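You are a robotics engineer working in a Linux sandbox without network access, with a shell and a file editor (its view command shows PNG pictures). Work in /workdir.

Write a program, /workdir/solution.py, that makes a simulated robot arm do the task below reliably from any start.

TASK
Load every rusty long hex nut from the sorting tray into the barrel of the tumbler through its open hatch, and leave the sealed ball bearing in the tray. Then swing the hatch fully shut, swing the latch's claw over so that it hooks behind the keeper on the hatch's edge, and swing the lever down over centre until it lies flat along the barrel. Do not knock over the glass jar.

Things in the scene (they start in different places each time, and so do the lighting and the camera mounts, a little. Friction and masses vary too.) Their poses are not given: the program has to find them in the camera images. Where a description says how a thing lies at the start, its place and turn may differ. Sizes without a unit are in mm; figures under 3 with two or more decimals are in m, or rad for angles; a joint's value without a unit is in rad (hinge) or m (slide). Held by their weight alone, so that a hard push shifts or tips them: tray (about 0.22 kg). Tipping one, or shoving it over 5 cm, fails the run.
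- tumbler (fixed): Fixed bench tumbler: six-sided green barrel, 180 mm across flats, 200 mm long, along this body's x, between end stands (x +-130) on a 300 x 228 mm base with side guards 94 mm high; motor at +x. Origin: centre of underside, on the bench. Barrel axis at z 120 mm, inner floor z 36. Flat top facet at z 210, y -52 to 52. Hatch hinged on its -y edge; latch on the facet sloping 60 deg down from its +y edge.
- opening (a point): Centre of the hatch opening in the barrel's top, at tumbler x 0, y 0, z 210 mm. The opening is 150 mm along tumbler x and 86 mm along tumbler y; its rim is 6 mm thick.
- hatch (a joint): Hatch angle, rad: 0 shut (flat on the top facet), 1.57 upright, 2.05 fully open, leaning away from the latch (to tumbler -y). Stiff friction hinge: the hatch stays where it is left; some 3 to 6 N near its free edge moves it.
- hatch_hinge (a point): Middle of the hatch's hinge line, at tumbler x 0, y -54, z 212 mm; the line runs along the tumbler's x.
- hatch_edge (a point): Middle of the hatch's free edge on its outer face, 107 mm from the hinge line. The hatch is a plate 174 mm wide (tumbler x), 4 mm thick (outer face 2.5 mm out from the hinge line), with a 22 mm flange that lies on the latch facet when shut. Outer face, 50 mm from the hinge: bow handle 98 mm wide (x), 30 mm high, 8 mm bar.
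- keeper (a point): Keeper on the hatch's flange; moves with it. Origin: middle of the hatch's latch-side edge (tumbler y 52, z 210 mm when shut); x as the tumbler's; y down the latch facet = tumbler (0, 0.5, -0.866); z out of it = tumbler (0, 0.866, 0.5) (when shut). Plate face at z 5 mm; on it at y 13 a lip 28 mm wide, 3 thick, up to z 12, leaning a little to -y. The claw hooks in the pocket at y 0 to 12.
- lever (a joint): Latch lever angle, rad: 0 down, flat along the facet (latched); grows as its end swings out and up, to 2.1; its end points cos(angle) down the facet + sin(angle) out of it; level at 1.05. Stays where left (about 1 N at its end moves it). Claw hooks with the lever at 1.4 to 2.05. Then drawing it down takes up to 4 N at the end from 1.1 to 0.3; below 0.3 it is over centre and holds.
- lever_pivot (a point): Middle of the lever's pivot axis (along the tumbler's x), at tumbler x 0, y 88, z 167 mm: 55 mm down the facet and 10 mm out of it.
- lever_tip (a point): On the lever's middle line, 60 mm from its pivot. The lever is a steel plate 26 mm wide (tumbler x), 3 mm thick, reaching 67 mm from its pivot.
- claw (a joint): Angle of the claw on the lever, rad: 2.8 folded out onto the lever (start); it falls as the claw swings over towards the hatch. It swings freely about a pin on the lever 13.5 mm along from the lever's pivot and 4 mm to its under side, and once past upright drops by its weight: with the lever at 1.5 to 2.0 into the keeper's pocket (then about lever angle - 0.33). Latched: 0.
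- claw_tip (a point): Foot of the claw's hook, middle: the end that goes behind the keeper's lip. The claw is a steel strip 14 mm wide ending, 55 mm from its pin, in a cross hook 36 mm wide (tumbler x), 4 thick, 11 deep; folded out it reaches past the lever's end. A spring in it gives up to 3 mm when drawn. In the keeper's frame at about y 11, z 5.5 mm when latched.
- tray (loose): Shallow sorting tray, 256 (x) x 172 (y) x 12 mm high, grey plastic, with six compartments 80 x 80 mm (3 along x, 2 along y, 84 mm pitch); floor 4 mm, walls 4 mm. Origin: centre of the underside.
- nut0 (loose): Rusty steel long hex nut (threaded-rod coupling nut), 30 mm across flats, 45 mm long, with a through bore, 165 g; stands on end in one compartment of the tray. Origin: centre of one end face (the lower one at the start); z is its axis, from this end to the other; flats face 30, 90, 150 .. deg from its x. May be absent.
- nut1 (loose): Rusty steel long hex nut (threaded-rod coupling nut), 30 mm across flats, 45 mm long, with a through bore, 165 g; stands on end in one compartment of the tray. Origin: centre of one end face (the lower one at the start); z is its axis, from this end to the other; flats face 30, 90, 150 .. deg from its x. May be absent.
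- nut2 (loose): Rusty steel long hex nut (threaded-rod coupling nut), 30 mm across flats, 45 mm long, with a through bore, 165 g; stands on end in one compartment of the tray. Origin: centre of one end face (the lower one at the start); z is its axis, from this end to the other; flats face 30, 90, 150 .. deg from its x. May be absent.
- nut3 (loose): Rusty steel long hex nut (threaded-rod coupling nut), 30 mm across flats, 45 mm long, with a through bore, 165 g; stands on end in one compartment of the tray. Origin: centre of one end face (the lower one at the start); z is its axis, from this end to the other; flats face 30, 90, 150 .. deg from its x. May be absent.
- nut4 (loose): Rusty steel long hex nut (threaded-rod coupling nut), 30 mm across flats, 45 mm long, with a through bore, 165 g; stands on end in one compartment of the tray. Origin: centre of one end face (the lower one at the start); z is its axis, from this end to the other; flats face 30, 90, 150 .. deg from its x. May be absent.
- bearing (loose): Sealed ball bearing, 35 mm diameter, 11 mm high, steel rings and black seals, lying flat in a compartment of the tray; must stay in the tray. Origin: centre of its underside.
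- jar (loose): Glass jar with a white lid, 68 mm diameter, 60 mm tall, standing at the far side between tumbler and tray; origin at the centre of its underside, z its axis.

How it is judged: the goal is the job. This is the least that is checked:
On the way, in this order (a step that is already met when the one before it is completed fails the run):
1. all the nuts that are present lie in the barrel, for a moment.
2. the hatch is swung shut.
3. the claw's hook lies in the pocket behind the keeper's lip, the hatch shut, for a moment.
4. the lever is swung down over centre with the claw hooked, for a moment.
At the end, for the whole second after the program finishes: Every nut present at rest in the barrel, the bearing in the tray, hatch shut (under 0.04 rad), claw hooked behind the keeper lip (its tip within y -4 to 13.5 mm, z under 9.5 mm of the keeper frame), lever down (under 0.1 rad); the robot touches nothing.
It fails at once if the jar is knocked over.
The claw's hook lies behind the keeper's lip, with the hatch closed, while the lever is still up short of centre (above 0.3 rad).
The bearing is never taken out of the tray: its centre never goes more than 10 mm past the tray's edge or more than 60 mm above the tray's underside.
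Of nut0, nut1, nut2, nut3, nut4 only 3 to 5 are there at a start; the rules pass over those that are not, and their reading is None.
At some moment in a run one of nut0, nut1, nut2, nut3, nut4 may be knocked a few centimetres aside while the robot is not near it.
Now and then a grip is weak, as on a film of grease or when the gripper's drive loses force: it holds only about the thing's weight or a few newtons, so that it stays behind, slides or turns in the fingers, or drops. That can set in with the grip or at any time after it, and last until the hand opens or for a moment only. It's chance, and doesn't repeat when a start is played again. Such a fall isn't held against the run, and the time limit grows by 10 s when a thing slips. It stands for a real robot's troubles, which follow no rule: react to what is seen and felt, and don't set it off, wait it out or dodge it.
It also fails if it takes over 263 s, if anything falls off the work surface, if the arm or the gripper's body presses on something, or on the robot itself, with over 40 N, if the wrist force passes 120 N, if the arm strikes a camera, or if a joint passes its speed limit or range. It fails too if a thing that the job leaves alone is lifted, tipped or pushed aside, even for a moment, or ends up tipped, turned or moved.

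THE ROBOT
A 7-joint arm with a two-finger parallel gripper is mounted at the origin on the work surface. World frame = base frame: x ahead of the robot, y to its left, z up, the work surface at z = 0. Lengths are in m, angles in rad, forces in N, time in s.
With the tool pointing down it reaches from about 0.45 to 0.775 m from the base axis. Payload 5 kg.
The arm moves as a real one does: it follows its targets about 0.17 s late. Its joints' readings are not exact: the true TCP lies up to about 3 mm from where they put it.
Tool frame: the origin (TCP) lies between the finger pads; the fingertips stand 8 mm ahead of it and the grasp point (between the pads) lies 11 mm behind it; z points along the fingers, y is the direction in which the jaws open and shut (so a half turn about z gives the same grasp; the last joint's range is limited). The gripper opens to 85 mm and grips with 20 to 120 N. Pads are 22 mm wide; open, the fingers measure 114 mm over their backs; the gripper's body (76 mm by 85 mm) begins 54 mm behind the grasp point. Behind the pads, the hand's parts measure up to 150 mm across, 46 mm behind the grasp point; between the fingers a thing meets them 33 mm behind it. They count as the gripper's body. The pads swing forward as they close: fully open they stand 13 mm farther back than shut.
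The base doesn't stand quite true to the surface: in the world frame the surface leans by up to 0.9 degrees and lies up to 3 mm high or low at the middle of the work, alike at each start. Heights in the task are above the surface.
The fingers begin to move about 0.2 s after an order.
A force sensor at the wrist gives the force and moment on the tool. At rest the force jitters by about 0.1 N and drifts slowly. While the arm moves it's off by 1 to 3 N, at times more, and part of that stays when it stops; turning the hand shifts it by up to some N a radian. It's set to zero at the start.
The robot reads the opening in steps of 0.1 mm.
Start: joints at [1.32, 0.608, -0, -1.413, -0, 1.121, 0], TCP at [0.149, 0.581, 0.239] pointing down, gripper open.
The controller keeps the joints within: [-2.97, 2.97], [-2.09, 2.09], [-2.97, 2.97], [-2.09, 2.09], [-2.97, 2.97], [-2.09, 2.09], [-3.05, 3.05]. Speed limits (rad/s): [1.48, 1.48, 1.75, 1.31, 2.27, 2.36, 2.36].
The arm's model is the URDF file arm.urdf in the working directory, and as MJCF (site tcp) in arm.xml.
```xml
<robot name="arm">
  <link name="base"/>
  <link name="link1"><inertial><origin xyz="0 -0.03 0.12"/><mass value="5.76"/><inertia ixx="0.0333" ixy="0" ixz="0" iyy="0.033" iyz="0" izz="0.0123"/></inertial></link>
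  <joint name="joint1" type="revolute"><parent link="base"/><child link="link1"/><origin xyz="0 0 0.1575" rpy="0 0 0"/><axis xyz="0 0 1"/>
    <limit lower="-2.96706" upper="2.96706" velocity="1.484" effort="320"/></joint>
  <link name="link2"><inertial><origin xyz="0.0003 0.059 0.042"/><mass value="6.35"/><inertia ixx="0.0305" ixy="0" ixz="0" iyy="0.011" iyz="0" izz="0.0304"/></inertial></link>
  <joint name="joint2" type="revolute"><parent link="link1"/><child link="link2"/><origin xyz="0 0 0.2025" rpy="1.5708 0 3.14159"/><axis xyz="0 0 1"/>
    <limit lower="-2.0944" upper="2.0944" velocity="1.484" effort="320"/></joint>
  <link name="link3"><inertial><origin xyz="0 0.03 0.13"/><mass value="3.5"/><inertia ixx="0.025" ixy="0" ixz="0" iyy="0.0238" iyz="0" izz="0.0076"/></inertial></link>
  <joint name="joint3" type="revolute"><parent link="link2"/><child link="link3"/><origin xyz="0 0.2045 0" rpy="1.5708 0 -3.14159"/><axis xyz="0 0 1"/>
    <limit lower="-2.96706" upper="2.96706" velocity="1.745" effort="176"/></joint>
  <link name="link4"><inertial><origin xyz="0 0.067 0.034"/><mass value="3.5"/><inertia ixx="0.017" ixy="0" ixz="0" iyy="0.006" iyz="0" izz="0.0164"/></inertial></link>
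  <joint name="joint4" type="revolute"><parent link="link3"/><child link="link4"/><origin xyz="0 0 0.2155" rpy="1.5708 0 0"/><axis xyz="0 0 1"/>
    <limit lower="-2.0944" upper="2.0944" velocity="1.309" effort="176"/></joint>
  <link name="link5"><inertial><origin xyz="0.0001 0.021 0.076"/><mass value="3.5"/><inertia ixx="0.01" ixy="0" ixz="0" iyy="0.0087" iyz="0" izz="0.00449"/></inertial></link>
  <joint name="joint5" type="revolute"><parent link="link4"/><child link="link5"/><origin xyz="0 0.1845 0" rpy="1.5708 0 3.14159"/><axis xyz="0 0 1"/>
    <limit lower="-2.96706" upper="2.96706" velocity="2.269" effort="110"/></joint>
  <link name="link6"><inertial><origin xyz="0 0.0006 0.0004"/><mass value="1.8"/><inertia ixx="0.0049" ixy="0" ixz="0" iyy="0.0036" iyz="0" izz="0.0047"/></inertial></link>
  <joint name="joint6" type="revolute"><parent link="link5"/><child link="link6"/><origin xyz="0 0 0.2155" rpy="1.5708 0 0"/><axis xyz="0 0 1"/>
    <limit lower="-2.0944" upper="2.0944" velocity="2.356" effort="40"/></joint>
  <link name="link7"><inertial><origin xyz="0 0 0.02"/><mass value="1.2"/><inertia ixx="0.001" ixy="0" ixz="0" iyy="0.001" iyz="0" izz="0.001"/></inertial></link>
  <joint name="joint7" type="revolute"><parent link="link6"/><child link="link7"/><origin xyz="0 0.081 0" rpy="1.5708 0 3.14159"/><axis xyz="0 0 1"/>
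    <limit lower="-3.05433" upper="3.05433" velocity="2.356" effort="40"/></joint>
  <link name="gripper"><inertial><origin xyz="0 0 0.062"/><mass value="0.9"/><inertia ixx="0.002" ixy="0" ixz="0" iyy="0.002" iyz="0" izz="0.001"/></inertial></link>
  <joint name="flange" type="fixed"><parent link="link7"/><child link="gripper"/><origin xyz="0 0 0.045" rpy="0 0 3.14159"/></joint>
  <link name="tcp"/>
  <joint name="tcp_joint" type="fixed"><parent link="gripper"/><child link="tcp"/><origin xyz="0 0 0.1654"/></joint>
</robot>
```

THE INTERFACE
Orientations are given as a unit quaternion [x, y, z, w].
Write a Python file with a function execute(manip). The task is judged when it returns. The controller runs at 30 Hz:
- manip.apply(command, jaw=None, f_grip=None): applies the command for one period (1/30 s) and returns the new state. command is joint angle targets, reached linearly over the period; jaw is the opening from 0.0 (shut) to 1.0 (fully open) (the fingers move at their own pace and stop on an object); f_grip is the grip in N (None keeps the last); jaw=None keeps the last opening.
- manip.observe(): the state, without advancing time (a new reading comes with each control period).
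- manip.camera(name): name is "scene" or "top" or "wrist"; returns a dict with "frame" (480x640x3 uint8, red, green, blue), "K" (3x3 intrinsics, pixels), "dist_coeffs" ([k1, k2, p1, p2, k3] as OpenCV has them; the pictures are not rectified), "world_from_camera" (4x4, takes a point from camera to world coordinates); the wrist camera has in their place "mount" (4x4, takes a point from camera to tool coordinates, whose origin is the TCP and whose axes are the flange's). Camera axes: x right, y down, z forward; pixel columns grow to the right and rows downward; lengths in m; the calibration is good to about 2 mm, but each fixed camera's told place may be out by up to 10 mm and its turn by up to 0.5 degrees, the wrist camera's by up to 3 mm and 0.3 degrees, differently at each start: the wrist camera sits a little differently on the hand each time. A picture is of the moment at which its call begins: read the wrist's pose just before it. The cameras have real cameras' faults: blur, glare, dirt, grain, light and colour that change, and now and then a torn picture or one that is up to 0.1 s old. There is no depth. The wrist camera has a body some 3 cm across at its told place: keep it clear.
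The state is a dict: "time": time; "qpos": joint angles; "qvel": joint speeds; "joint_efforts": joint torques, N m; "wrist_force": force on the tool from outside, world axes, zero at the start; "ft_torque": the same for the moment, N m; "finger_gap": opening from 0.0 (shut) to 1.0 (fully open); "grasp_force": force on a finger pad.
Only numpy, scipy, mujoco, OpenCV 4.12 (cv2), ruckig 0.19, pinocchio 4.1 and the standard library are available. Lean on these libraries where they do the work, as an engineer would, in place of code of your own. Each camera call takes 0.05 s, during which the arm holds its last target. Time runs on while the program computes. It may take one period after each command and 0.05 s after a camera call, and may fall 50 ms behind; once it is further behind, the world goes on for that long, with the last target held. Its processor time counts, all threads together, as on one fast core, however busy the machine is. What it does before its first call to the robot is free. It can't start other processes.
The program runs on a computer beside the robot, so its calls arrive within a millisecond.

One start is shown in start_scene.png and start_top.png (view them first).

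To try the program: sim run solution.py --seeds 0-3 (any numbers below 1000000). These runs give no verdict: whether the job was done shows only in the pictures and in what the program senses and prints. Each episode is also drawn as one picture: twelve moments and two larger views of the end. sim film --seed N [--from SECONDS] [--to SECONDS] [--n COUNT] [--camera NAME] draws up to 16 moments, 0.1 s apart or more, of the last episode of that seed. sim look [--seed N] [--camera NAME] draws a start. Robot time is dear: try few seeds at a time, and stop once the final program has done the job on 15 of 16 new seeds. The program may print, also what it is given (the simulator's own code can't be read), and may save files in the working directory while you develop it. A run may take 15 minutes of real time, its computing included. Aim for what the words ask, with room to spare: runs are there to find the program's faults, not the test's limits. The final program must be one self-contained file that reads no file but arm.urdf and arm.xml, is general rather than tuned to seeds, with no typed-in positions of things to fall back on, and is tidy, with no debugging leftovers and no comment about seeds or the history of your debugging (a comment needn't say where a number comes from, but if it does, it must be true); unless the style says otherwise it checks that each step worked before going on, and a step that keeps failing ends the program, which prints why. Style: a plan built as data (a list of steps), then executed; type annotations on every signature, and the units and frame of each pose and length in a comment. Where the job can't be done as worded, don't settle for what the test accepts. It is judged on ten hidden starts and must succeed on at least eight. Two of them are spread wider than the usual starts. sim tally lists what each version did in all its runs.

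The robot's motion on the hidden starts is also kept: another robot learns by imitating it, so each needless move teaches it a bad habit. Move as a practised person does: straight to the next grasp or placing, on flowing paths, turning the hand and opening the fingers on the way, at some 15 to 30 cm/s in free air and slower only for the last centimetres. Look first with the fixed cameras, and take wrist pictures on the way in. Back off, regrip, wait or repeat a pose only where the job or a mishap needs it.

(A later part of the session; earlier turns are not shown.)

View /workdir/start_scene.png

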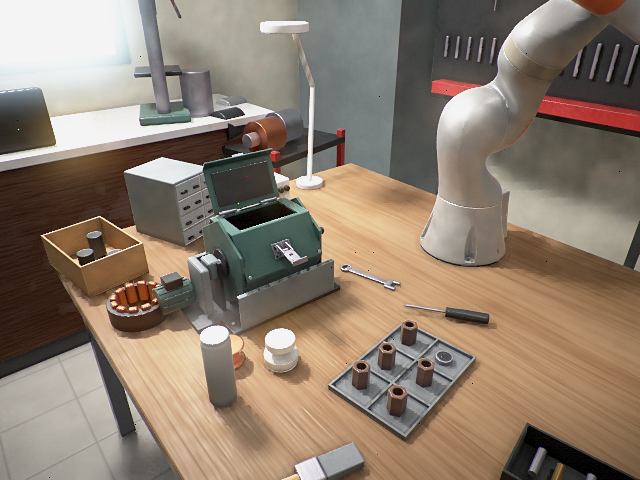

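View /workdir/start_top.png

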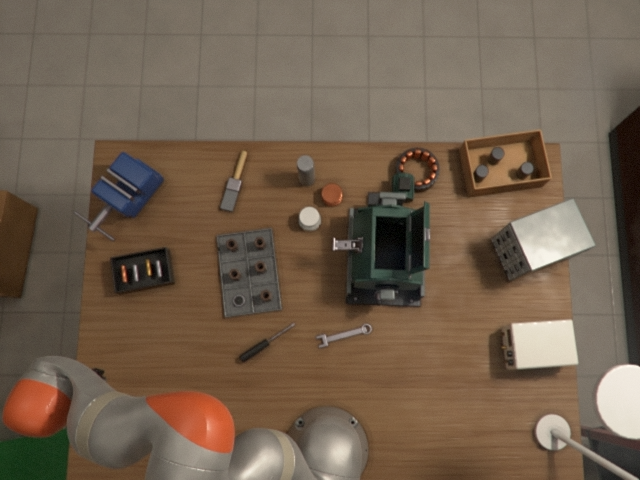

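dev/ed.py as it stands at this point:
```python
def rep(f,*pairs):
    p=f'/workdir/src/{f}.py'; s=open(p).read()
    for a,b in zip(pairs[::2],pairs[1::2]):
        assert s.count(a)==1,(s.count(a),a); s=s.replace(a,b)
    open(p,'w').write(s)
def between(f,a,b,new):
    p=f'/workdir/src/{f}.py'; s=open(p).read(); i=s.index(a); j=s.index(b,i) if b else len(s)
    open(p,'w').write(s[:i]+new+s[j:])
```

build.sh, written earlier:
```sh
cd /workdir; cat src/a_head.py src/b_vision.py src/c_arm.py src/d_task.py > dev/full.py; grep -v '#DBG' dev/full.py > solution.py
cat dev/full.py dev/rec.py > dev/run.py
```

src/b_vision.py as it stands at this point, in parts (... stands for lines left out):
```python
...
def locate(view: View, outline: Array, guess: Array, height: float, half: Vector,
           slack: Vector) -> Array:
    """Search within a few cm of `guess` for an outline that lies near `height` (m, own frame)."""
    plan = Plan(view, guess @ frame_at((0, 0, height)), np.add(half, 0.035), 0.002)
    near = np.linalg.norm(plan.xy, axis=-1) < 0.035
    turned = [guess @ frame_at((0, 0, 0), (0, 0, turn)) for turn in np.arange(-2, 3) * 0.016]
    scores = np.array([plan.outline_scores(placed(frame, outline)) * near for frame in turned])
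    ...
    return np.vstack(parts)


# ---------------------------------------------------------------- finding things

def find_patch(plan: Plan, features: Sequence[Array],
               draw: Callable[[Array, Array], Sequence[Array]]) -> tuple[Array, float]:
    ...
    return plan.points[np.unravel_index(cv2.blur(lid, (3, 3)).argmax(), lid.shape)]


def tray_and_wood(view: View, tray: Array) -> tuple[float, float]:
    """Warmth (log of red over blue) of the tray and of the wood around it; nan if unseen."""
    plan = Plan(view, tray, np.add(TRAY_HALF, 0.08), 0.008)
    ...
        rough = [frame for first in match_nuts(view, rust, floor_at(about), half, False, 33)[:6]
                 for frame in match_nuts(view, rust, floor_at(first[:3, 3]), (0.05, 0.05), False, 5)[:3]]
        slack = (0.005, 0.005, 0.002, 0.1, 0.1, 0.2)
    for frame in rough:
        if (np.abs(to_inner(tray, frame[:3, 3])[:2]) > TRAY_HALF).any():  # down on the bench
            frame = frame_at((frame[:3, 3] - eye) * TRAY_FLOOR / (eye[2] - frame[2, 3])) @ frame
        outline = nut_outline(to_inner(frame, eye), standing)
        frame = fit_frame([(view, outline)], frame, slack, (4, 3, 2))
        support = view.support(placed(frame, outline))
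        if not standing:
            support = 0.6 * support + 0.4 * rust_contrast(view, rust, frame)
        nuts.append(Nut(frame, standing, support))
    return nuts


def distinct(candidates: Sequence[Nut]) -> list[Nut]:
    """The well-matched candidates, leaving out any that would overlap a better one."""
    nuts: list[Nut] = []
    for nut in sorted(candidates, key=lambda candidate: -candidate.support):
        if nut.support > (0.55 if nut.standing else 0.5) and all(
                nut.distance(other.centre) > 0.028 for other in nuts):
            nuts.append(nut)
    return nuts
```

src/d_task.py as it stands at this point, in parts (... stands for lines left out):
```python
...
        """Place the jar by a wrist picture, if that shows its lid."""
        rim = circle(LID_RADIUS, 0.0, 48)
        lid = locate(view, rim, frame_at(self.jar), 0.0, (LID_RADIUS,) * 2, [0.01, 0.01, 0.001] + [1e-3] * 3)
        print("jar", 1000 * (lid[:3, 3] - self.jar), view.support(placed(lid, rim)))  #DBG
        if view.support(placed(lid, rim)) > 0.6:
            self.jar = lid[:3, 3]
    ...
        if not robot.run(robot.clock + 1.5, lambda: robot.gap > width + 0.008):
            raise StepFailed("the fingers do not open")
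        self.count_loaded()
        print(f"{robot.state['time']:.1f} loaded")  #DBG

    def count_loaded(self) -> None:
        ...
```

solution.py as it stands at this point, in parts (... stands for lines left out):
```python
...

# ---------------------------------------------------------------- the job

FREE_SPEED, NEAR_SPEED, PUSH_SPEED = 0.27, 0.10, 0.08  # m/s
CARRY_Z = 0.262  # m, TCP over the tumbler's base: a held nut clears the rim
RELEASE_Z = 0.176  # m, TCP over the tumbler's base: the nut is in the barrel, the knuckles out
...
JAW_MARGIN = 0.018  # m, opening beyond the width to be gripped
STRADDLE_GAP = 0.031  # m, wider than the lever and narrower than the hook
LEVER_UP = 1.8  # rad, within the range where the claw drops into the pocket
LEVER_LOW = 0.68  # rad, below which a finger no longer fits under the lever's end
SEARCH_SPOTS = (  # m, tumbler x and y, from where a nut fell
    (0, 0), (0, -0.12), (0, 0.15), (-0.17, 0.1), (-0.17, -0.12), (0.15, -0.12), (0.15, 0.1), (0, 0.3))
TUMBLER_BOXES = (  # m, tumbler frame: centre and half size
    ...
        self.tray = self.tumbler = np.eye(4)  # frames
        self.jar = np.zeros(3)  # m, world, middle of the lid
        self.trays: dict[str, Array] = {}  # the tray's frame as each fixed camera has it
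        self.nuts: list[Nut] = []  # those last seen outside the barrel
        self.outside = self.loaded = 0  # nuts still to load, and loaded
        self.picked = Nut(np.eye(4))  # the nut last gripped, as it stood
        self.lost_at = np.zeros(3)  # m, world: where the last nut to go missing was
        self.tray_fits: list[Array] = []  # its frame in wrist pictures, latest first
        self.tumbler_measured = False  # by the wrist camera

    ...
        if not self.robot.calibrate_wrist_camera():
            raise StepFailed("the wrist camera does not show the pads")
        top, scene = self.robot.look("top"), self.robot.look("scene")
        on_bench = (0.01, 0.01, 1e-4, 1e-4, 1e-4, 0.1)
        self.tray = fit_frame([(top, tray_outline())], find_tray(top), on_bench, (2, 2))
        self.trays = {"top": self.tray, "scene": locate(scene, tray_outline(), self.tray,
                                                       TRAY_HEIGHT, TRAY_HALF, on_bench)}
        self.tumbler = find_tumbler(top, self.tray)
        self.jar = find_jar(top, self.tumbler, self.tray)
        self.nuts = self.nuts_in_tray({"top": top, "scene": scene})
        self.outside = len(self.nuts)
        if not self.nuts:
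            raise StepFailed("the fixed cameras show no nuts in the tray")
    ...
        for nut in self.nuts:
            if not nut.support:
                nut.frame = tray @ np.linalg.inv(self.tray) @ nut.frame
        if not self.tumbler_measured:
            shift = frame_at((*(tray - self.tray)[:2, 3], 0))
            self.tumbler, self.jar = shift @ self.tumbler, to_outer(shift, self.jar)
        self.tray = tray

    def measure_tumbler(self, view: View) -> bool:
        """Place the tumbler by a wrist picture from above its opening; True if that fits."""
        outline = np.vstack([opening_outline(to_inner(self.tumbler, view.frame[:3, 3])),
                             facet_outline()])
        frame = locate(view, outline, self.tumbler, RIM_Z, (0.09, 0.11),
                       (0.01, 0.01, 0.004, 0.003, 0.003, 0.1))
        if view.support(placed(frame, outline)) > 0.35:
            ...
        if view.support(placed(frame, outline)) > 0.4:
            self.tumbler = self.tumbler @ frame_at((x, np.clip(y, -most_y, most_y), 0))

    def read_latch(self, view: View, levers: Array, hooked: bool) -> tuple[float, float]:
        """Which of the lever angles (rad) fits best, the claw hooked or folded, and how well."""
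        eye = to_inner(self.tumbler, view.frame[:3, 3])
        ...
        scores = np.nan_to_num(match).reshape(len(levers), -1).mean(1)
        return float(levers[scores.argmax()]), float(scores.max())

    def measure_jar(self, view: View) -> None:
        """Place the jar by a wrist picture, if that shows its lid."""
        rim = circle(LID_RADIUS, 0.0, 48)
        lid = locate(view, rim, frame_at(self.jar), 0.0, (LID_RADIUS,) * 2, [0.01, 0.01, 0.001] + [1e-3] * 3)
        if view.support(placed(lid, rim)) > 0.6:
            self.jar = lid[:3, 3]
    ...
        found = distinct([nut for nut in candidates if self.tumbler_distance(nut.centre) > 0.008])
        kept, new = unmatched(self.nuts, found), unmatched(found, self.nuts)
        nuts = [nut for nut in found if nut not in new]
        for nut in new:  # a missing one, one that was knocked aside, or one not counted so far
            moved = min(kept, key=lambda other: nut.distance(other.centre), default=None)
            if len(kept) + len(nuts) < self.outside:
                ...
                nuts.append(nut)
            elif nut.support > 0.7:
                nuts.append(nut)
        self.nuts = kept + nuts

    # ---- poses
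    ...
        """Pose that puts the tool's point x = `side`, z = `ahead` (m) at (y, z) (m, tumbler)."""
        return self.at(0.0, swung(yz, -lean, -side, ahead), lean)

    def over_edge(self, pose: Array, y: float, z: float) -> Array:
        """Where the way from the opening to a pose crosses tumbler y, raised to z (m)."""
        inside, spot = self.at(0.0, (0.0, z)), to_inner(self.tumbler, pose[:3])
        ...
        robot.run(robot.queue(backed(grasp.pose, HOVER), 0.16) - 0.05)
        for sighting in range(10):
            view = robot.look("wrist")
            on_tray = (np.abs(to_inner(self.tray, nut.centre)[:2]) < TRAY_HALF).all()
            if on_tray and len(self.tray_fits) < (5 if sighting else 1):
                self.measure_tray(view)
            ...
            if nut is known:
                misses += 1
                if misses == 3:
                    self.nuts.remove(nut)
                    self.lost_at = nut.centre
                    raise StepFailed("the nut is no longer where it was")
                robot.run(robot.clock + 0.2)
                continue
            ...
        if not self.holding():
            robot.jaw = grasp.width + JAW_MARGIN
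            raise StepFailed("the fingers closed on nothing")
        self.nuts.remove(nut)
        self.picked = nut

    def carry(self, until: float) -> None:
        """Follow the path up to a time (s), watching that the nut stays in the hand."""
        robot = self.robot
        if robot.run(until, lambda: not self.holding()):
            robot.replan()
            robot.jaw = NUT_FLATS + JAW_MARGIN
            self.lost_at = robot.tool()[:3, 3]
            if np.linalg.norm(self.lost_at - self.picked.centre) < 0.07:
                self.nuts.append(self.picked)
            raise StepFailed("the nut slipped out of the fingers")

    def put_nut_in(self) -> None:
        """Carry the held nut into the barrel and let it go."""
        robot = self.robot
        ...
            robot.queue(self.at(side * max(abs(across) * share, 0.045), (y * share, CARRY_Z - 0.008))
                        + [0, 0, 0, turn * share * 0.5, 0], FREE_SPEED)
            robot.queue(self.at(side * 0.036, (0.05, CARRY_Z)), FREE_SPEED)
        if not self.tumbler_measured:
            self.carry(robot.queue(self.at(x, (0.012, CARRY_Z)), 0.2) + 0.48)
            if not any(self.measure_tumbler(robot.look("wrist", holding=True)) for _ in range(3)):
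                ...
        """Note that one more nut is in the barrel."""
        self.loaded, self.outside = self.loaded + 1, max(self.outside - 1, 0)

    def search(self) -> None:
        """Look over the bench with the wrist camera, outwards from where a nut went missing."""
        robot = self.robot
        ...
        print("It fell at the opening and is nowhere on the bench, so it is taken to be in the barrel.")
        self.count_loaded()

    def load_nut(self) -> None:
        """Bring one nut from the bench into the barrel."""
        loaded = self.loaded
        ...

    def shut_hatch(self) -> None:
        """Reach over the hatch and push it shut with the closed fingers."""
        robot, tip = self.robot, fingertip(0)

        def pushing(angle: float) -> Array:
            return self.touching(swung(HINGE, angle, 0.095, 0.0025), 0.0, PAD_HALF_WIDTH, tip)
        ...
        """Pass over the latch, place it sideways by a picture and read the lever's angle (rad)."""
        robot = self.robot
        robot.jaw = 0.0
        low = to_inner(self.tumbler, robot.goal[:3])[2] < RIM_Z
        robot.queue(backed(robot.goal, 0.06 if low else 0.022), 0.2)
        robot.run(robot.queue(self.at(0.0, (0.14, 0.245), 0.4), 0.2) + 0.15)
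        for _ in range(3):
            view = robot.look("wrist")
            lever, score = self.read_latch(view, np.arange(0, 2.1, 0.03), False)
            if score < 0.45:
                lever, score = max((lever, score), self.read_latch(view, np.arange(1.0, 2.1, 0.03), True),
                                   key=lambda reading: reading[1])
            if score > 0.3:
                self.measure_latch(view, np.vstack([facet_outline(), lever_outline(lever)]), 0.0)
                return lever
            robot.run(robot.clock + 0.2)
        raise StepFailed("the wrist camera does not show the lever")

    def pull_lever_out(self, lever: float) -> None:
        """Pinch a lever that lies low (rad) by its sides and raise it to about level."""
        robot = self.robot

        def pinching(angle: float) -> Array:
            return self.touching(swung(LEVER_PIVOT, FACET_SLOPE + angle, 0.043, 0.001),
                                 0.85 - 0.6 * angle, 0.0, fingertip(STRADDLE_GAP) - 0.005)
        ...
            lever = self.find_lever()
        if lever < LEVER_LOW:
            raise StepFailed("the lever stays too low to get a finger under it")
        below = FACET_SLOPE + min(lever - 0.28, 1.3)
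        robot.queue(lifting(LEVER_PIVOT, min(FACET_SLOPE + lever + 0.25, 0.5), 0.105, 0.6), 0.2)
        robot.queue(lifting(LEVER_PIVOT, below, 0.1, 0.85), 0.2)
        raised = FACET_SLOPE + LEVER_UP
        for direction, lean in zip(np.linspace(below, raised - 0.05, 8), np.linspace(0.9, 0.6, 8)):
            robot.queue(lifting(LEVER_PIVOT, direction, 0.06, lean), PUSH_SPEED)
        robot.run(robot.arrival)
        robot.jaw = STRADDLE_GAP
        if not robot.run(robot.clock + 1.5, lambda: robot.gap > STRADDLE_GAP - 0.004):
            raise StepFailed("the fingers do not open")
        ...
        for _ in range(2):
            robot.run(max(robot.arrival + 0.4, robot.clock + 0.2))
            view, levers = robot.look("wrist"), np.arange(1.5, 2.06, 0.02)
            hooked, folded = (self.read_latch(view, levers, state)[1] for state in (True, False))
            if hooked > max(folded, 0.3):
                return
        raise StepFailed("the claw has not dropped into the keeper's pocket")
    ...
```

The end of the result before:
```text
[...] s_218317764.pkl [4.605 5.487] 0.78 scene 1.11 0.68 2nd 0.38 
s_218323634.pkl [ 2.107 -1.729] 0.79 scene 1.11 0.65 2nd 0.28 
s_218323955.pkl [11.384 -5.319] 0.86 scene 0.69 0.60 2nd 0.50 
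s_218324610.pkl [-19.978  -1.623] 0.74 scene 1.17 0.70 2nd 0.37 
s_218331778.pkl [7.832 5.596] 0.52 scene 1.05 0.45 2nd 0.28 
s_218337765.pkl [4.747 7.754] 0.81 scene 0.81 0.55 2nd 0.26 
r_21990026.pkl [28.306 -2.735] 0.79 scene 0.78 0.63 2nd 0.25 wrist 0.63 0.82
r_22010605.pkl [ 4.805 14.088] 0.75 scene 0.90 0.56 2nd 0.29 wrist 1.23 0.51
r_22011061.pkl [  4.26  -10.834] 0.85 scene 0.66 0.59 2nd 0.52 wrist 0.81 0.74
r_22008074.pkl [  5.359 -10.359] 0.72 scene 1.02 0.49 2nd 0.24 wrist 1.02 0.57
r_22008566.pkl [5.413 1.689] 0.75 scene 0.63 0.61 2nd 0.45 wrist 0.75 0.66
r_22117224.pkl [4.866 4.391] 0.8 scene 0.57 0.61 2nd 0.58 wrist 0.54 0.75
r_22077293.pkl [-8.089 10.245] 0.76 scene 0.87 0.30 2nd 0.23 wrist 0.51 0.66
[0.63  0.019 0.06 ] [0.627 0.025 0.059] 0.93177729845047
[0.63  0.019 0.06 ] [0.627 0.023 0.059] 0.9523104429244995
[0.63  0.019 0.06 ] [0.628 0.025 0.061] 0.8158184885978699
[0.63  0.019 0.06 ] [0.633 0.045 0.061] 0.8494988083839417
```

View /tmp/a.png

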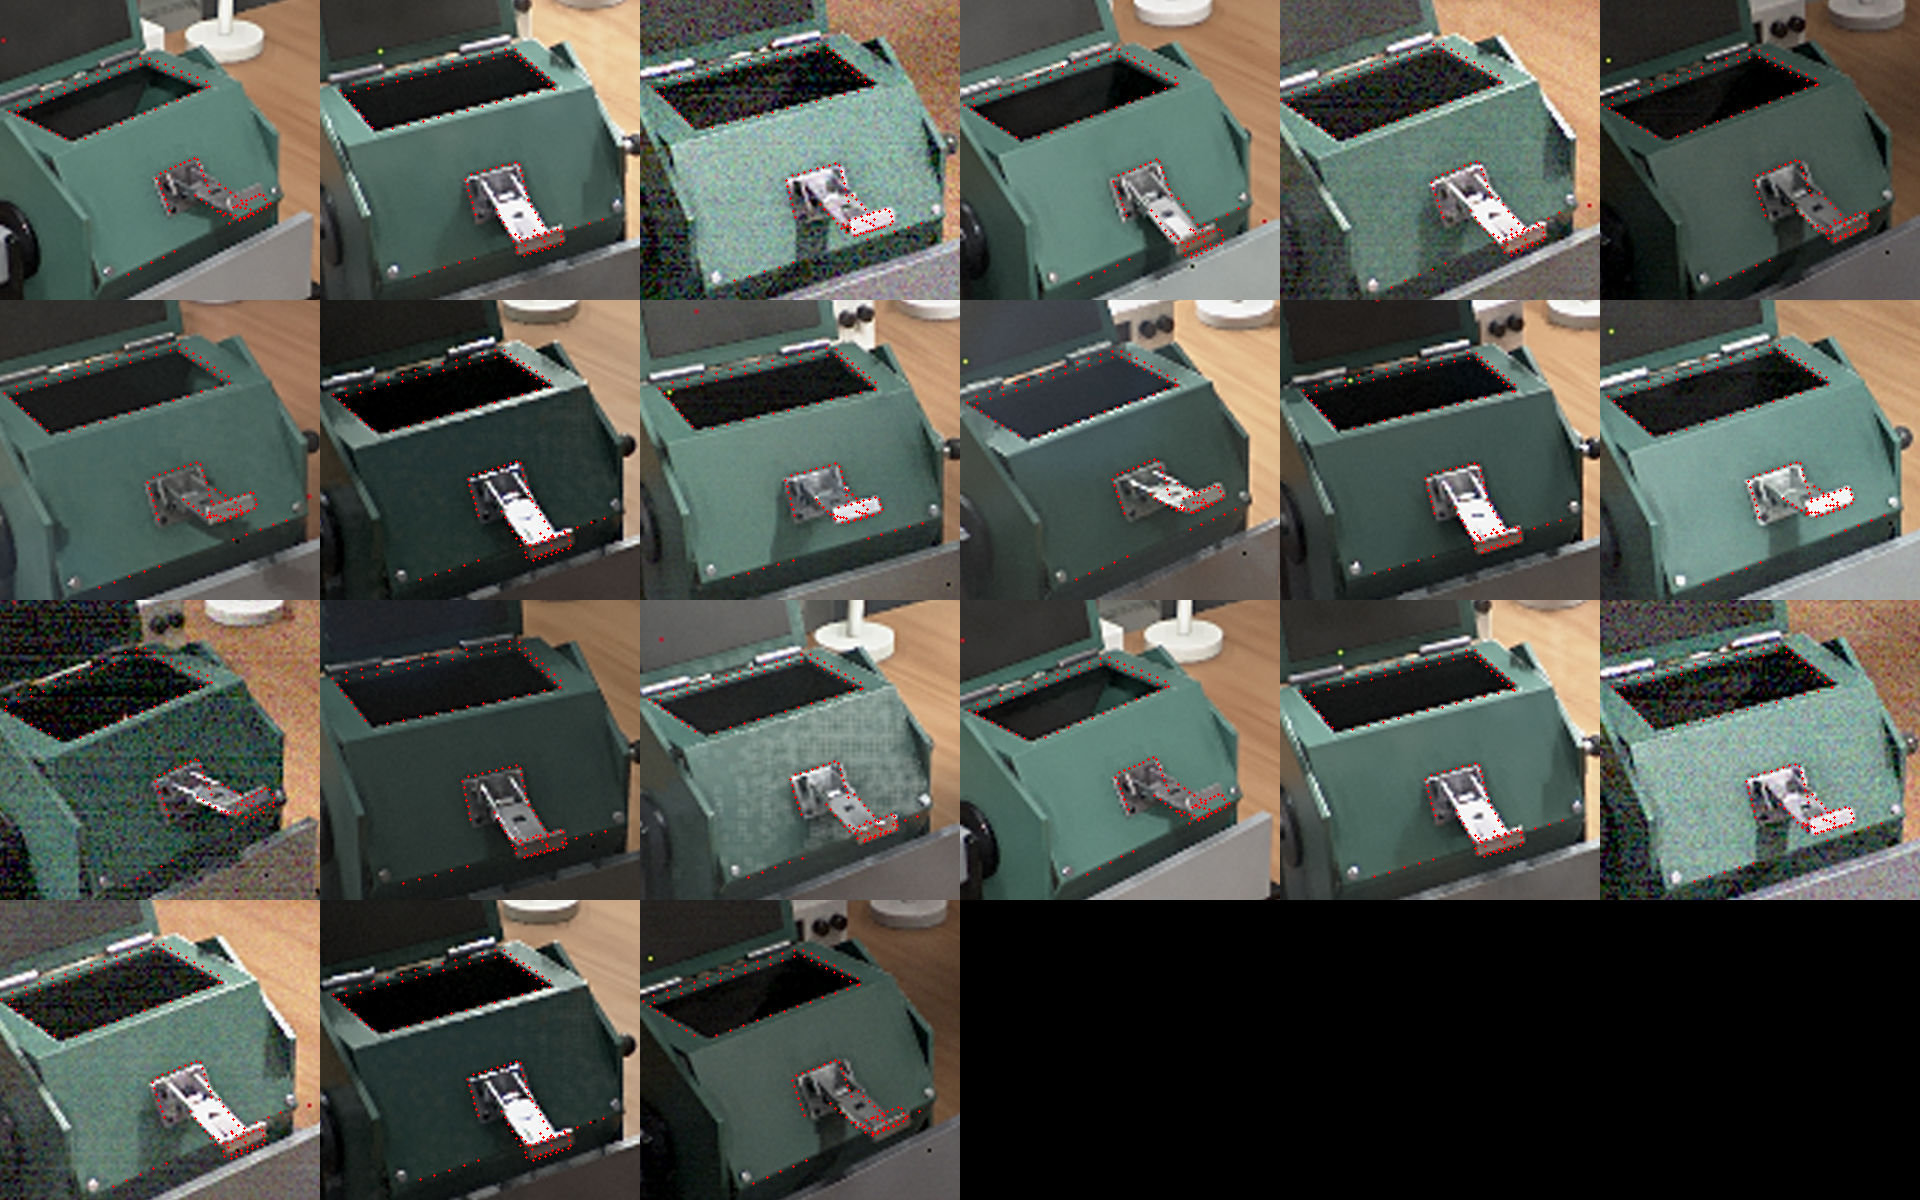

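```bash
cd /workdir; python - <<'E'
import sys,re; sys.path.insert(0,'dev')
from ed import *
p='src/b_vision.py';s=open(p).read().replace('np.add(half, 0.035)','np.add(half, 0.04)').replace('axis=-1) < 0.035','axis=-1) < 0.04');open(p,'w').write(s)
between('b_vision','    for frame in rough:\n        if (np.abs','def distinct','''    for frame in rough:
        on_bench = not over_tray(tray, frame[:3, 3])
        if on_bench:
            frame = frame_at((frame[:3, 3] - eye) * TRAY_FLOOR / (eye[2] - frame[2, 3])) @ frame
        outline = nut_outline(to_inner(frame, eye), standing)
        frame = fit_frame([(view, outline)], frame, slack, (4, 3, 2))
        support = view.support(placed(frame, outline))
        if support > 0.3 and (on_bench or not standing):
            strict = rust_image(view, tray, True) if standing else rust
            support = 0.6 * support + 0.4 * rust_contrast(view, strict, frame)
        nuts.append(Nut(frame, standing, support))
    return nuts


def find_newcomers(before: View, now: View, tray: Array) -> list[tuple[float, Array]]:
    """Nut-sized patches that have turned dark and warm: strength and place (m, tray frame)."""
    old, new = (Plan(view, tray @ frame_at((0, 0, 0.02)), (0.35, 0.5), 0.004) for view in (before, now))
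    grey, wood = tray_and_wood(before, tray)
    warm = cv2.GaussianBlur(new.warmth, (0, 0), 1.5) > (grey + wood) / 2
    darker = cv2.GaussianBlur(old.colours[..., 1] - new.colours[..., 1], (0, 0), 1.2)
    wide = cv2.getStructuringElement(cv2.MORPH_ELLIPSE, (17, 17))
    patches = cv2.erode(cv2.morphologyEx(darker, cv2.MORPH_TOPHAT, wide) * warm, np.ones((4, 4)))
    return [(float(patches[pixel]), np.r_[new.xy[pixel], 0]) for pixel in peaks(patches * new.seen, 15, 0.15)]


''')
rep('b_vision','(0.55 if nut.standing else 0.5)','0.52','def tray_and_wood','''def over_tray(tray: Array, point: Array) -> bool:
    """Whether a world point (m) lies within the tray's outline."""
    return bool((np.abs(to_inner(tray, point)[:2]) < TRAY_HALF).all())


def tray_and_wood''','''# ---------------------------------------------------------------- finding things
''','''def latch_scores(view: View, tumbler: Array, levers: Array, hooked: bool, reach: float) -> Array:
    """How well each lever angle (rad) fits, with the claw hooked or folded out on the lever."""
    eye = to_inner(tumbler, view.frame[:3, 3])
    outlines = [part for lever in levers for part in (
        lever_outline(lever), claw_outline(eye, lever, lever - 0.33 if hooked else CLAW_FOLDED))]
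    match = view.edge_match(placed(tumbler, np.vstack(outlines)), reach)
    return np.nan_to_num(match).reshape(len(levers), -1).mean(1)


def tumbler_outline(view: View, tumbler: Array) -> Array:
    """The opening and the latch facet (tumbler frame) as they show in a view."""
    return np.vstack([opening_outline(to_inner(tumbler, view.frame[:3, 3])), facet_outline()])


# ---------------------------------------------------------------- finding things
''')
between('d_task','    def read_latch','    def measure_jar','')
between('d_task','        lid = locate(view, rim','        print("jar"','''        lid = fit_frame([(view, rim)], frame_at(self.jar), [0.008, 0.008] + [1e-3] * 4, (16, 8, 4, 2))
''')
between('d_task','        for nut in new:  # a missing','        self.nuts = kept + nuts','''
        def nearest_new(nut: Nut) -> float:
            return min((nut.distance(other.centre) for other in new), default=np.inf)

        for nut in new:  # a missing one, one that was knocked aside, or one not counted so far
            if (len(kept) + len(nuts) < self.outside or nut.support > 0.7
                    or any(nut.distance(other.centre) < 0.09 for other in kept)):
                nuts.append(nut)
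        for nut in sorted(kept, key=nearest_new):
            if len(kept) + len(nuts) > self.outside and nearest_new(nut) < 0.09:
                kept.remove(nut)
''')
rep('d_task','''        outline = np.vstack([opening_outline(to_inner(self.tumbler, view.frame[:3, 3])),
                             facet_outline()])
''','''        outline = tumbler_outline(view, self.tumbler)
''','(np.abs(to_inner(self.tray, nut.centre)[:2]) < TRAY_HALF).all()','over_tray(self.tray, nut.centre)','''        on_bench = (0.01, 0.01, 1e-4, 1e-4, 1e-4, 0.1)
''','','find_tray(top), on_bench','find_tray(top), ON_BENCH','TRAY_HALF, on_bench','TRAY_HALF, ON_BENCH','''        self.jar = find_jar(top, self.tumbler, self.tray)
        self.nuts = self.nuts_in_tray({"top": top, "scene": scene})
''','''        guess = frame_at(self.trays["scene"][:3, 3] - self.tray[:3, 3]) @ self.tumbler
        self.scene_tumbler = locate(scene, tumbler_outline(scene, guess), guess, RIM_Z, (0.09, 0.16), ON_BENCH)
        self.jar = find_jar(top, self.tumbler, self.tray)
        self.first_views = {"top": top, "scene": scene}
        self.nuts = self.nuts_in_tray(self.first_views)
''','''        self.nuts: list[Nut] = []''','''        self.scene_tumbler = np.eye(4)  # the tumbler's frame as the scene camera has it
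        self.first_views: dict[str, View] = {}  # from the fixed cameras, before anything moved
        self.nuts: list[Nut] = []''','LEVER_LOW = 0.68','LEVER_LOW = 0.42','''        self.lost_at = np.zeros(3)  # m, world: where the last nut to go missing was
''','''        self.lost_at = np.zeros(3)  # m, world: where the last nut to go missing was
''','''                    self.nuts.remove(nut)
                    self.lost_at = nut.centre
''','''                    if not self.missing and nut.support >= 0 and over_tray(self.tray, nut.centre):
                        self.lost_at = nut.centre
                    self.nuts.remove(nut)
'''.replace('not self.missing and nut.support >= 0 and over_tray(self.tray, nut.centre)','on_tray'),'''            if np.linalg.norm(self.lost_at - self.picked.centre) < 0.07:
                self.nuts.append(self.picked)
''','''            x, y, _ = to_inner(self.tumbler, self.lost_at)
            if abs(x) < 0.05 and abs(y) < 0.025:
                print("The nut slipped out over the opening and fell into the barrel.")
                return False
            if np.linalg.norm(self.lost_at - self.picked.centre) < 0.07:
                self.nuts.append(self.picked)
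''','''            raise StepFailed("the nut slipped out of the fingers")
''','''            raise StepFailed("the nut slipped out of the fingers")
        return True
''','''    def carry(self, until: float) -> None:
        """Follow the path up to a time (s), watching that the nut stays in the hand."""''','''    def carry(self, until: float) -> bool:
        """Follow the path up to a time (s) with the nut; False if it fell into the barrel early."""''')
between('d_task','        if not self.tumbler_measured:\n            self.carry','        print(f"{robot.state[\'time\']:.1f} loaded','''        held = True
        if not self.tumbler_measured:
            held = self.carry(robot.queue(self.at(x, (0.012, CARRY_Z)), 0.2) + 0.48)
            if held and not any(self.measure_tumbler(robot.look("wrist", holding=True)) for _ in range(3)):
                raise StepFailed("the wrist camera does not show the opening")
        if held:
            robot.queue(self.at(x, (0.005, RIM_Z + 0.025)), 0.2)
            held = self.carry(robot.queue(self.at(x, (0.005, RELEASE_Z)), 0.15) + 0.12)
        if held:
            width = robot.gap
            robot.jaw = width + JAW_MARGIN
            if not robot.run(robot.clock + 1.5, lambda: robot.gap > width + 0.008):
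                raise StepFailed("the fingers do not open")
        self.count_loaded()
''')
between('d_task','    def search(self)','    def load_nut','''    def likely_places(self) -> list[Array]:
        """Where (m, world) the fixed cameras show something like a nut that was not there before."""
        patches = [patch for name, view in self.first_views.items()
                   for patch in find_newcomers(view, self.robot.look(name), self.trays[name])]
        places: list[Array] = []
        for _, spot in sorted(patches, key=lambda patch: -patch[0]):
            place = to_outer(self.tray, spot)
            known = [*places, self.jar, *(nut.centre for nut in self.nuts)]
            if (to_inner(self.tumbler, place)[1] > 0.12 and 0.33 < np.linalg.norm(place[:2]) < 0.82
                    and all(np.linalg.norm((place - other)[:2]) > 0.04 for other in known)):
                places.append(place)
        print("likely", [(round(a, 2), to_outer(self.tray, b)[:2]) for a, b in sorted(patches, key=lambda patch: -patch[0])[:5]], places[:2])  #DBG
        return places[:2]

    def search(self) -> None:
        """Find a missing nut: first where the fixed cameras point, then outwards from its fall."""
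        robot = self.robot
        self.rise()
        robot.run(robot.arrival + 0.6)  # it has to come to rest
        x, y, _ = to_inner(self.tumbler, self.lost_at)
        spots = [to_inner(self.tumbler, place)[:2] for place in self.likely_places()]
        for across, along in spots + [(x + dx, max(y - 0.03, 0.2) + dy) for dx, dy in SEARCH_SPOTS]:
            pose = self.at(across, (max(along, 0.08), 0.25 if along < 0.3 else 0.2))
            pose[:2] = unit(pose[:2]) * np.clip(np.linalg.norm(pose[:2]), 0.42, 0.72)
            robot.run(self.travel(pose) + 0.4)
            self.update_nuts(robot.look("wrist"), pose[:3], (0.24, 0.2))
            if not self.missing:
                return
        if y > 0.1:
            raise StepFailed("a nut is nowhere to be seen")
        print("The nut fell at the opening and is not on the bench, so it is taken to be in the barrel.")
        self.count_loaded()

''')
between('d_task','        low = to_inner(self.tumbler, robot.goal','    def pull_lever_out','''        low = to_inner(self.tumbler, robot.goal[:3])[2] < RIM_Z
        robot.queue(backed(robot.goal, 0.06 if low else 0.022), 0.2)
        scene = robot.look("scene")
        robot.run(robot.queue(self.at(0.0, (0.14, 0.245), 0.4), 0.2) + 0.15)
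        levers = np.arange(0, 2.1, 0.03)
        for hooked in (False, False, True):
            wrist = robot.look("wrist")
            seen = fit_frame([(scene, facet_outline())], self.scene_tumbler, ON_BENCH[:5] + (1e-4,), (3, 2))
            scores = (0.7 * latch_scores(scene, seen, levers, hooked, 1.0)
                      + 0.3 * latch_scores(wrist, self.tumbler, levers, hooked, 2.5))
            lever = float(levers[scores.argmax()])
            print("lever", hooked, lever, scores.max())  #DBG
            if scores.max() > 0.3:
                self.measure_latch(wrist, np.vstack([facet_outline(), lever_outline(lever)]), 0.0)
                return lever
            robot.run(robot.clock + 0.25)
            scene = robot.look("scene")
        raise StepFailed("the cameras do not show the lever")

''')
between('d_task','        below = FACET_SLOPE + min','        robot.run(robot.arrival)\n        robot.jaw = STRADDLE','''        below, raised = FACET_SLOPE + min(lever - 0.3, 1.3), FACET_SLOPE + LEVER_UP
        flat = float(np.interp(lever, (0.5, 0.9), (1.1, 0.85)))  # lean that fits under the hook
        robot.queue(lifting(LEVER_PIVOT, min(FACET_SLOPE + lever + 0.25, 0.5), 0.105, flat - 0.2), 0.2)
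        robot.queue(lifting(LEVER_PIVOT + (0.042, 0), below, 0.06, flat), 0.2)
        for direction, lean in zip(np.linspace(below, raised - 0.05, 8), np.linspace(flat, 0.6, 8)):
            robot.queue(lifting(LEVER_PIVOT, direction, 0.06, lean), PUSH_SPEED)
''')
rep('d_task','''(self.read_latch(view, levers, state)[1] for state in (True, False))
''','''(latch_scores(view, self.tumbler, levers, state, 2.5).max()
                              for state in (True, False))
            print("hooked", hooked, folded)  #DBG
''','''SEARCH_SPOTS = (''','''ON_BENCH = (0.01, 0.01, 1e-4, 1e-4, 1e-4, 0.1)  # m, rad: doubt in the frame of a standing thing
SEARCH_SPOTS = (''','PUSH_SPEED = 0.27, 0.10, 0.08','PUSH_SPEED = 0.27, 0.10, 0.10','''        robot, tip = self.robot, fingertip(0)
''','''        robot, tip = self.robot, fingertip(0)
''')
rep('d_task','''    def over_edge''','''    def over_edge''')
E
sh dev/build.sh; echo '[0.2,0.3,0.15,None,None]' > dev/drops.txt; sim run dev/run_drop.py --seeds 10-11 | grep -v ' grip \|^    tray';  sim run dev/run.py --seeds 2 | grep -v ' grip \|^    tray'
```

```text
seed 10: ran (28.13 s, 0.62 s of it while the program computed)
  peaks (forces smoothed over 0.04 s; joint_speed as a share of its limit): {'wrist_N': 42.22, 'joint_speed': 0.6}
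  printed:
    2.6 nuts [(471, 205, 24, 'S', 0.84), (554, 205, 24, 'S', 0.82), (543, 293, 24, 'S', 0.72), (457, 286, 25, 'S', 0.68)] 0
    3.0 nuts [(471, 205, 25, 'S', 0.9), (555, 205, 25, 'S', 0.88), (543, 294, 25, 'S', 0.84), (458, 286, 25, 'S', 0.79)] 0
    5.8 INJECT -0.045 0.196 0.243
    load nut 1: the nut slipped out of the fingers
    likely [(0.78, array([0.652, 0.249])), (0.54, array([0.091, 0.522])), (0.41, array([ 0.609, -0.247])), (0.41, array([ 0.718, -0.174])), (0.38, array([ 0.317, -0.113]))] [array([ 0.652,  0.249, -0.001]), array([ 0.091,  0.522, -0.001])]
    8.9 nuts [(456, 286, 25, 'S', 0.86), (471, 204, 25, 'S', 0.82), (542, 294, 25, 'S', 0.76), (629, 231, 15, 'L', 0.56)] 0
    10.3 nuts [(457, 287, 25, 'S', 0.91), (472, 206, 25, 'S', 0.86), (542, 294, 25, 'S', 0.76)] 1
    10.7 nuts [(472, 206, 24, 'S', 0.86), (458, 287, 24, 'S', 0.85)] 2
    tumbler [ 2.592  0.358 -2.339] [-0.001 -0.003  1.   ] [ 0.569 -0.182 -0.002] 0.8686887621879578
    15.3 loaded
    17.7 nuts [(541, 294, 24, 'S', 0.75), (672, 220, 12, 'L', 0.67)] 1
    18.3 nuts [(673, 220, 12, 'L', 0.63)] 2
    21.1 INJECT 0.047 0.299 0.174
    load nut 2: the nut slipped out of the fingers
    likely [(0.59, array([ 0.685, -0.03 ])), (0.54, array([0.092, 0.523])), (0.37, array([0.105, 0.392])), (0.33, array([ 0.679, -0.051])), (0.31, array([ 0.161, -0.137]))] [array([ 0.685, -0.03 , -0.002]), array([ 0.092,  0.523, -0.002])]
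    22.9 nuts [(664, -52, 12, 'L', 0.68)] 2
    jar [-0.245  1.069 -0.562] 0.9249829053878784
    24.0 nuts [(665, -53, 11, 'L', 0.54)] 2
    jar [ 0.645 -0.334 -1.162] 0.8775776028633118
    24.3 nuts [(666, -54, 10, 'L', 0.65)] 2
    load nut 2: the fingers met something on the way down to the nut
    jar [ 0.429 -0.905 -1.296] 0.9615508317947388
    24.9 nuts [(665, -53, 13, 'L', 0.67)] 2
    load nut 2: the hand ran into something
    jar [ 0.253  0.145 -0.454] 0.9613140225410461
    25.4 nuts [(664, -52, 15, 'L', 0.62)] 2
    jar [-0.103 -0.122  0.326] 0.8866364359855652
    25.6 nuts [(664, -52, 15, 'L', 0.66)] 2
    load nut 2: the fingers met something on the way down to the nut
    jar [ 0.115  0.104 -0.388] 0.9597317576408386
    26.0 nuts [(666, -54, 10, 'L', 0.71)] 2
    jar [-0.261 -0.549 -0.003] 0.9323543310165405
    26.4 nuts [(666, -55, 10, 'L', 0.74)] 2
    load nut 2: the hand ran into something
    Stopped: could not load nut 2 in 5 tries.
    r_22160310
seed 11: ran (54.82 s, 1.25 s of it while the program computed)
  peaks (forces smoothed over 0.04 s; joint_speed as a share of its limit): {'wrist_N': 56.68, 'joint_speed': 0.6}
  printed:
    2.5 nuts [(510, 175, 25, 'S', 0.75), (435, 89, 26, 'S', 0.73)] 1
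    3.1 nuts [(509, 176, 26, 'S', 0.83), (434, 89, 25, 'S', 0.74)] 1
    5.5 INJECT -0.123 0.199 0.229
    load nut 1: the nut slipped out of the fingers
    likely [(1.09, array([0.563, 0.048])), (0.28, array([ 0.707, -0.183])), (0.26, array([ 0.705, -0.223])), (0.24, array([ 0.666, -0.354])), (0.24, array([ 0.666, -0.35 ]))] [array([ 0.563,  0.048, -0.001])]
    7.9 nuts [(508, 178, 25, 'S', 0.75), (546, 26, 13, 'L', 0.55)] 1
    9.1 nuts [(546, 27, 13, 'L', 0.61)] 2
    9.5 nuts [(545, 25, 12, 'L', 0.7)] 2
    10.4 nuts [(545, 24, 12, 'L', 0.67)] 2
    load nut 1: the hand ran into something
    tumbler [-0.276 -1.289 -1.805] [ 0.    -0.001  1.   ] [ 0.565 -0.197 -0.002] 0.8842433094978333
    15.3 loaded
    17.0 nuts [] 3
    17.2 nuts [] 3
    17.5 nuts [] 3
    load nut 2: the nut is no longer where it was
    18.3 nuts [(511, 171, 26, 'S', 0.64), (603, 187, 25, 'S', 0.61)] 0
    18.7 nuts [(512, 171, 26, 'S', 0.81), (603, 187, 26, 'S', 0.8)] 0
    20.9 INJECT -0.08 0.3 0.148
    load nut 2: the nut slipped out of the fingers
    likely [(0.69, array([ 0.559, -0.008])), (0.58, array([ 0.617, -0.07 ])), (0.23, array([0.703, 0.002])), (0.19, array([0.86 , 0.119])), (0.17, array([ 0.324, -0.148]))] [array([ 0.559, -0.008,  0.   ]), array([ 0.617, -0.07 , -0.   ])]
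    22.5 nuts [(536, -42, 15, 'L', 0.55)] 1
    24.0 nuts [(536, -43, 13, 'L', 0.65)] 1
    24.4 nuts [(536, -42, 16, 'L', 0.66)] 1
    28.4 loaded
    30.4 nuts [(603, 186, 26, 'S', 0.68)] 0
    30.8 nuts [(604, 190, 26, 'S', 0.76)] 0
    33.8 INJECT -0.04 0.142 0.256
    load nut 3: the nut slipped out of the fingers
    likely [(1.05, array([0.575, 0.034])), (0.26, array([ 0.62 , -0.263])), (0.21, array([ 0.724, -0.172])), (0.16, array([0.588, 0.023])), (0.15, array([ 0.714, -0.238]))] [array([ 0.575,  0.034, -0.   ])]
    36.2 nuts [(565, 4, 15, 'L', 0.6)] 0
    jar [ 4.445 -3.439  0.367] 0.8851355314254761
    37.4 nuts [(565, 6, 15, 'L', 0.54)] 0
    37.8 nuts [(564, 4, 15, 'L', 0.67)] 0
    41.6 loaded
    45.2 press [-1.458  0.593 11.229] [  0.087  29.776 222.498]
    latch [ 0.182  0.615 -0.001] 0.7982529401779175
    lever False 0.69 0.6530645
    latch [ 0.388 -0.421  0.005] 0.8592689633369446
    hooked 0.6714522 0.49599886
    52.1 press [-1.857 10.995 10.871] [  0.097 122.944 129.314]
    flat -0.016615643516003198
    final 0.46307334303855896 0.277935266494751 0.9631267786026001
    Done: 3 nuts loaded, hatch shut, latch fastened.
    r_22170556
seed 10 drawn, picture: /workdir/pics/film_34_10.png
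seed 11 drawn, picture: /workdir/pics/film_34_11.png
2 run
seed 2: ran (45.31 s, 0.06 s of it while the program computed)
  peaks (forces smoothed over 0.04 s; joint_speed as a share of its limit): {'wrist_N': 20.04, 'joint_speed': 0.5}
  printed:
    2.6 nuts [(573, 114, 25, 'S', 0.83), (493, 107, 25, 'S', 0.78), (491, 192, 25, 'S', 0.76), (403, 187, 25, 'S', 0.76), (576, 201, 25, 'S', 0.73)] 0
    3.1 nuts [(403, 187, 24, 'S', 0.88), (494, 106, 25, 'S', 0.83), (573, 113, 25, 'S', 0.83), (575, 202, 25, 'S', 0.79), (491, 192, 25, 'S', 0.66)] 0
    tumbler [ 4.164 -1.415 -1.787] [0.    0.001 1.   ] [ 0.531 -0.16  -0.002] 0.8447624444961548
    7.4 loaded
    9.1 nuts [(575, 204, 25, 'S', 0.82), (573, 114, 26, 'S', 0.75), (491, 194, 25, 'S', 0.67)] 1
    9.4 nuts [(491, 191, 25, 'S', 0.9), (575, 202, 25, 'S', 0.86), (573, 113, 26, 'S', 0.82)] 1
    13.3 loaded
    15.2 nuts [(403, 188, 25, 'S', 0.76), (575, 203, 25, 'S', 0.7), (491, 193, 25, 'S', 0.67)] 0
    15.5 nuts [(575, 201, 25, 'S', 0.84), (403, 187, 25, 'S', 0.8), (491, 191, 25, 'S', 0.77)] 0
    19.4 loaded
    21.4 nuts [(404, 189, 25, 'S', 0.78), (575, 201, 25, 'S', 0.68)] 0
    21.7 nuts [(575, 201, 26, 'S', 0.85)] 1
    25.7 loaded
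    27.7 nuts [(404, 188, 25, 'S', 0.69)] 0
    28.0 nuts [(404, 187, 25, 'S', 0.82)] 0
    32.0 loaded
    35.6 press [-1.291  1.331 12.13 ] [  0.081  29.75  222.489]
    latch [0.429 0.489 0.001] 0.6243401169776917
    lever False 0.57 0.5792563
    latch [0.043 4.152 0.008] 0.42248857021331787
    hooked 0.45888597 0.26369765
    42.6 press [-1.597  7.242  8.659] [  0.06  123.158 129.461]
    flat -0.011637465397619451
    final 0.5583359003067017 0.049589548259973526 0.7888312339782715
    Done: 5 nuts loaded, hatch shut, latch fastened.
    r_22189723
seed 2 drawn, picture: /workdir/pics/film_35_2.png
1 run
```

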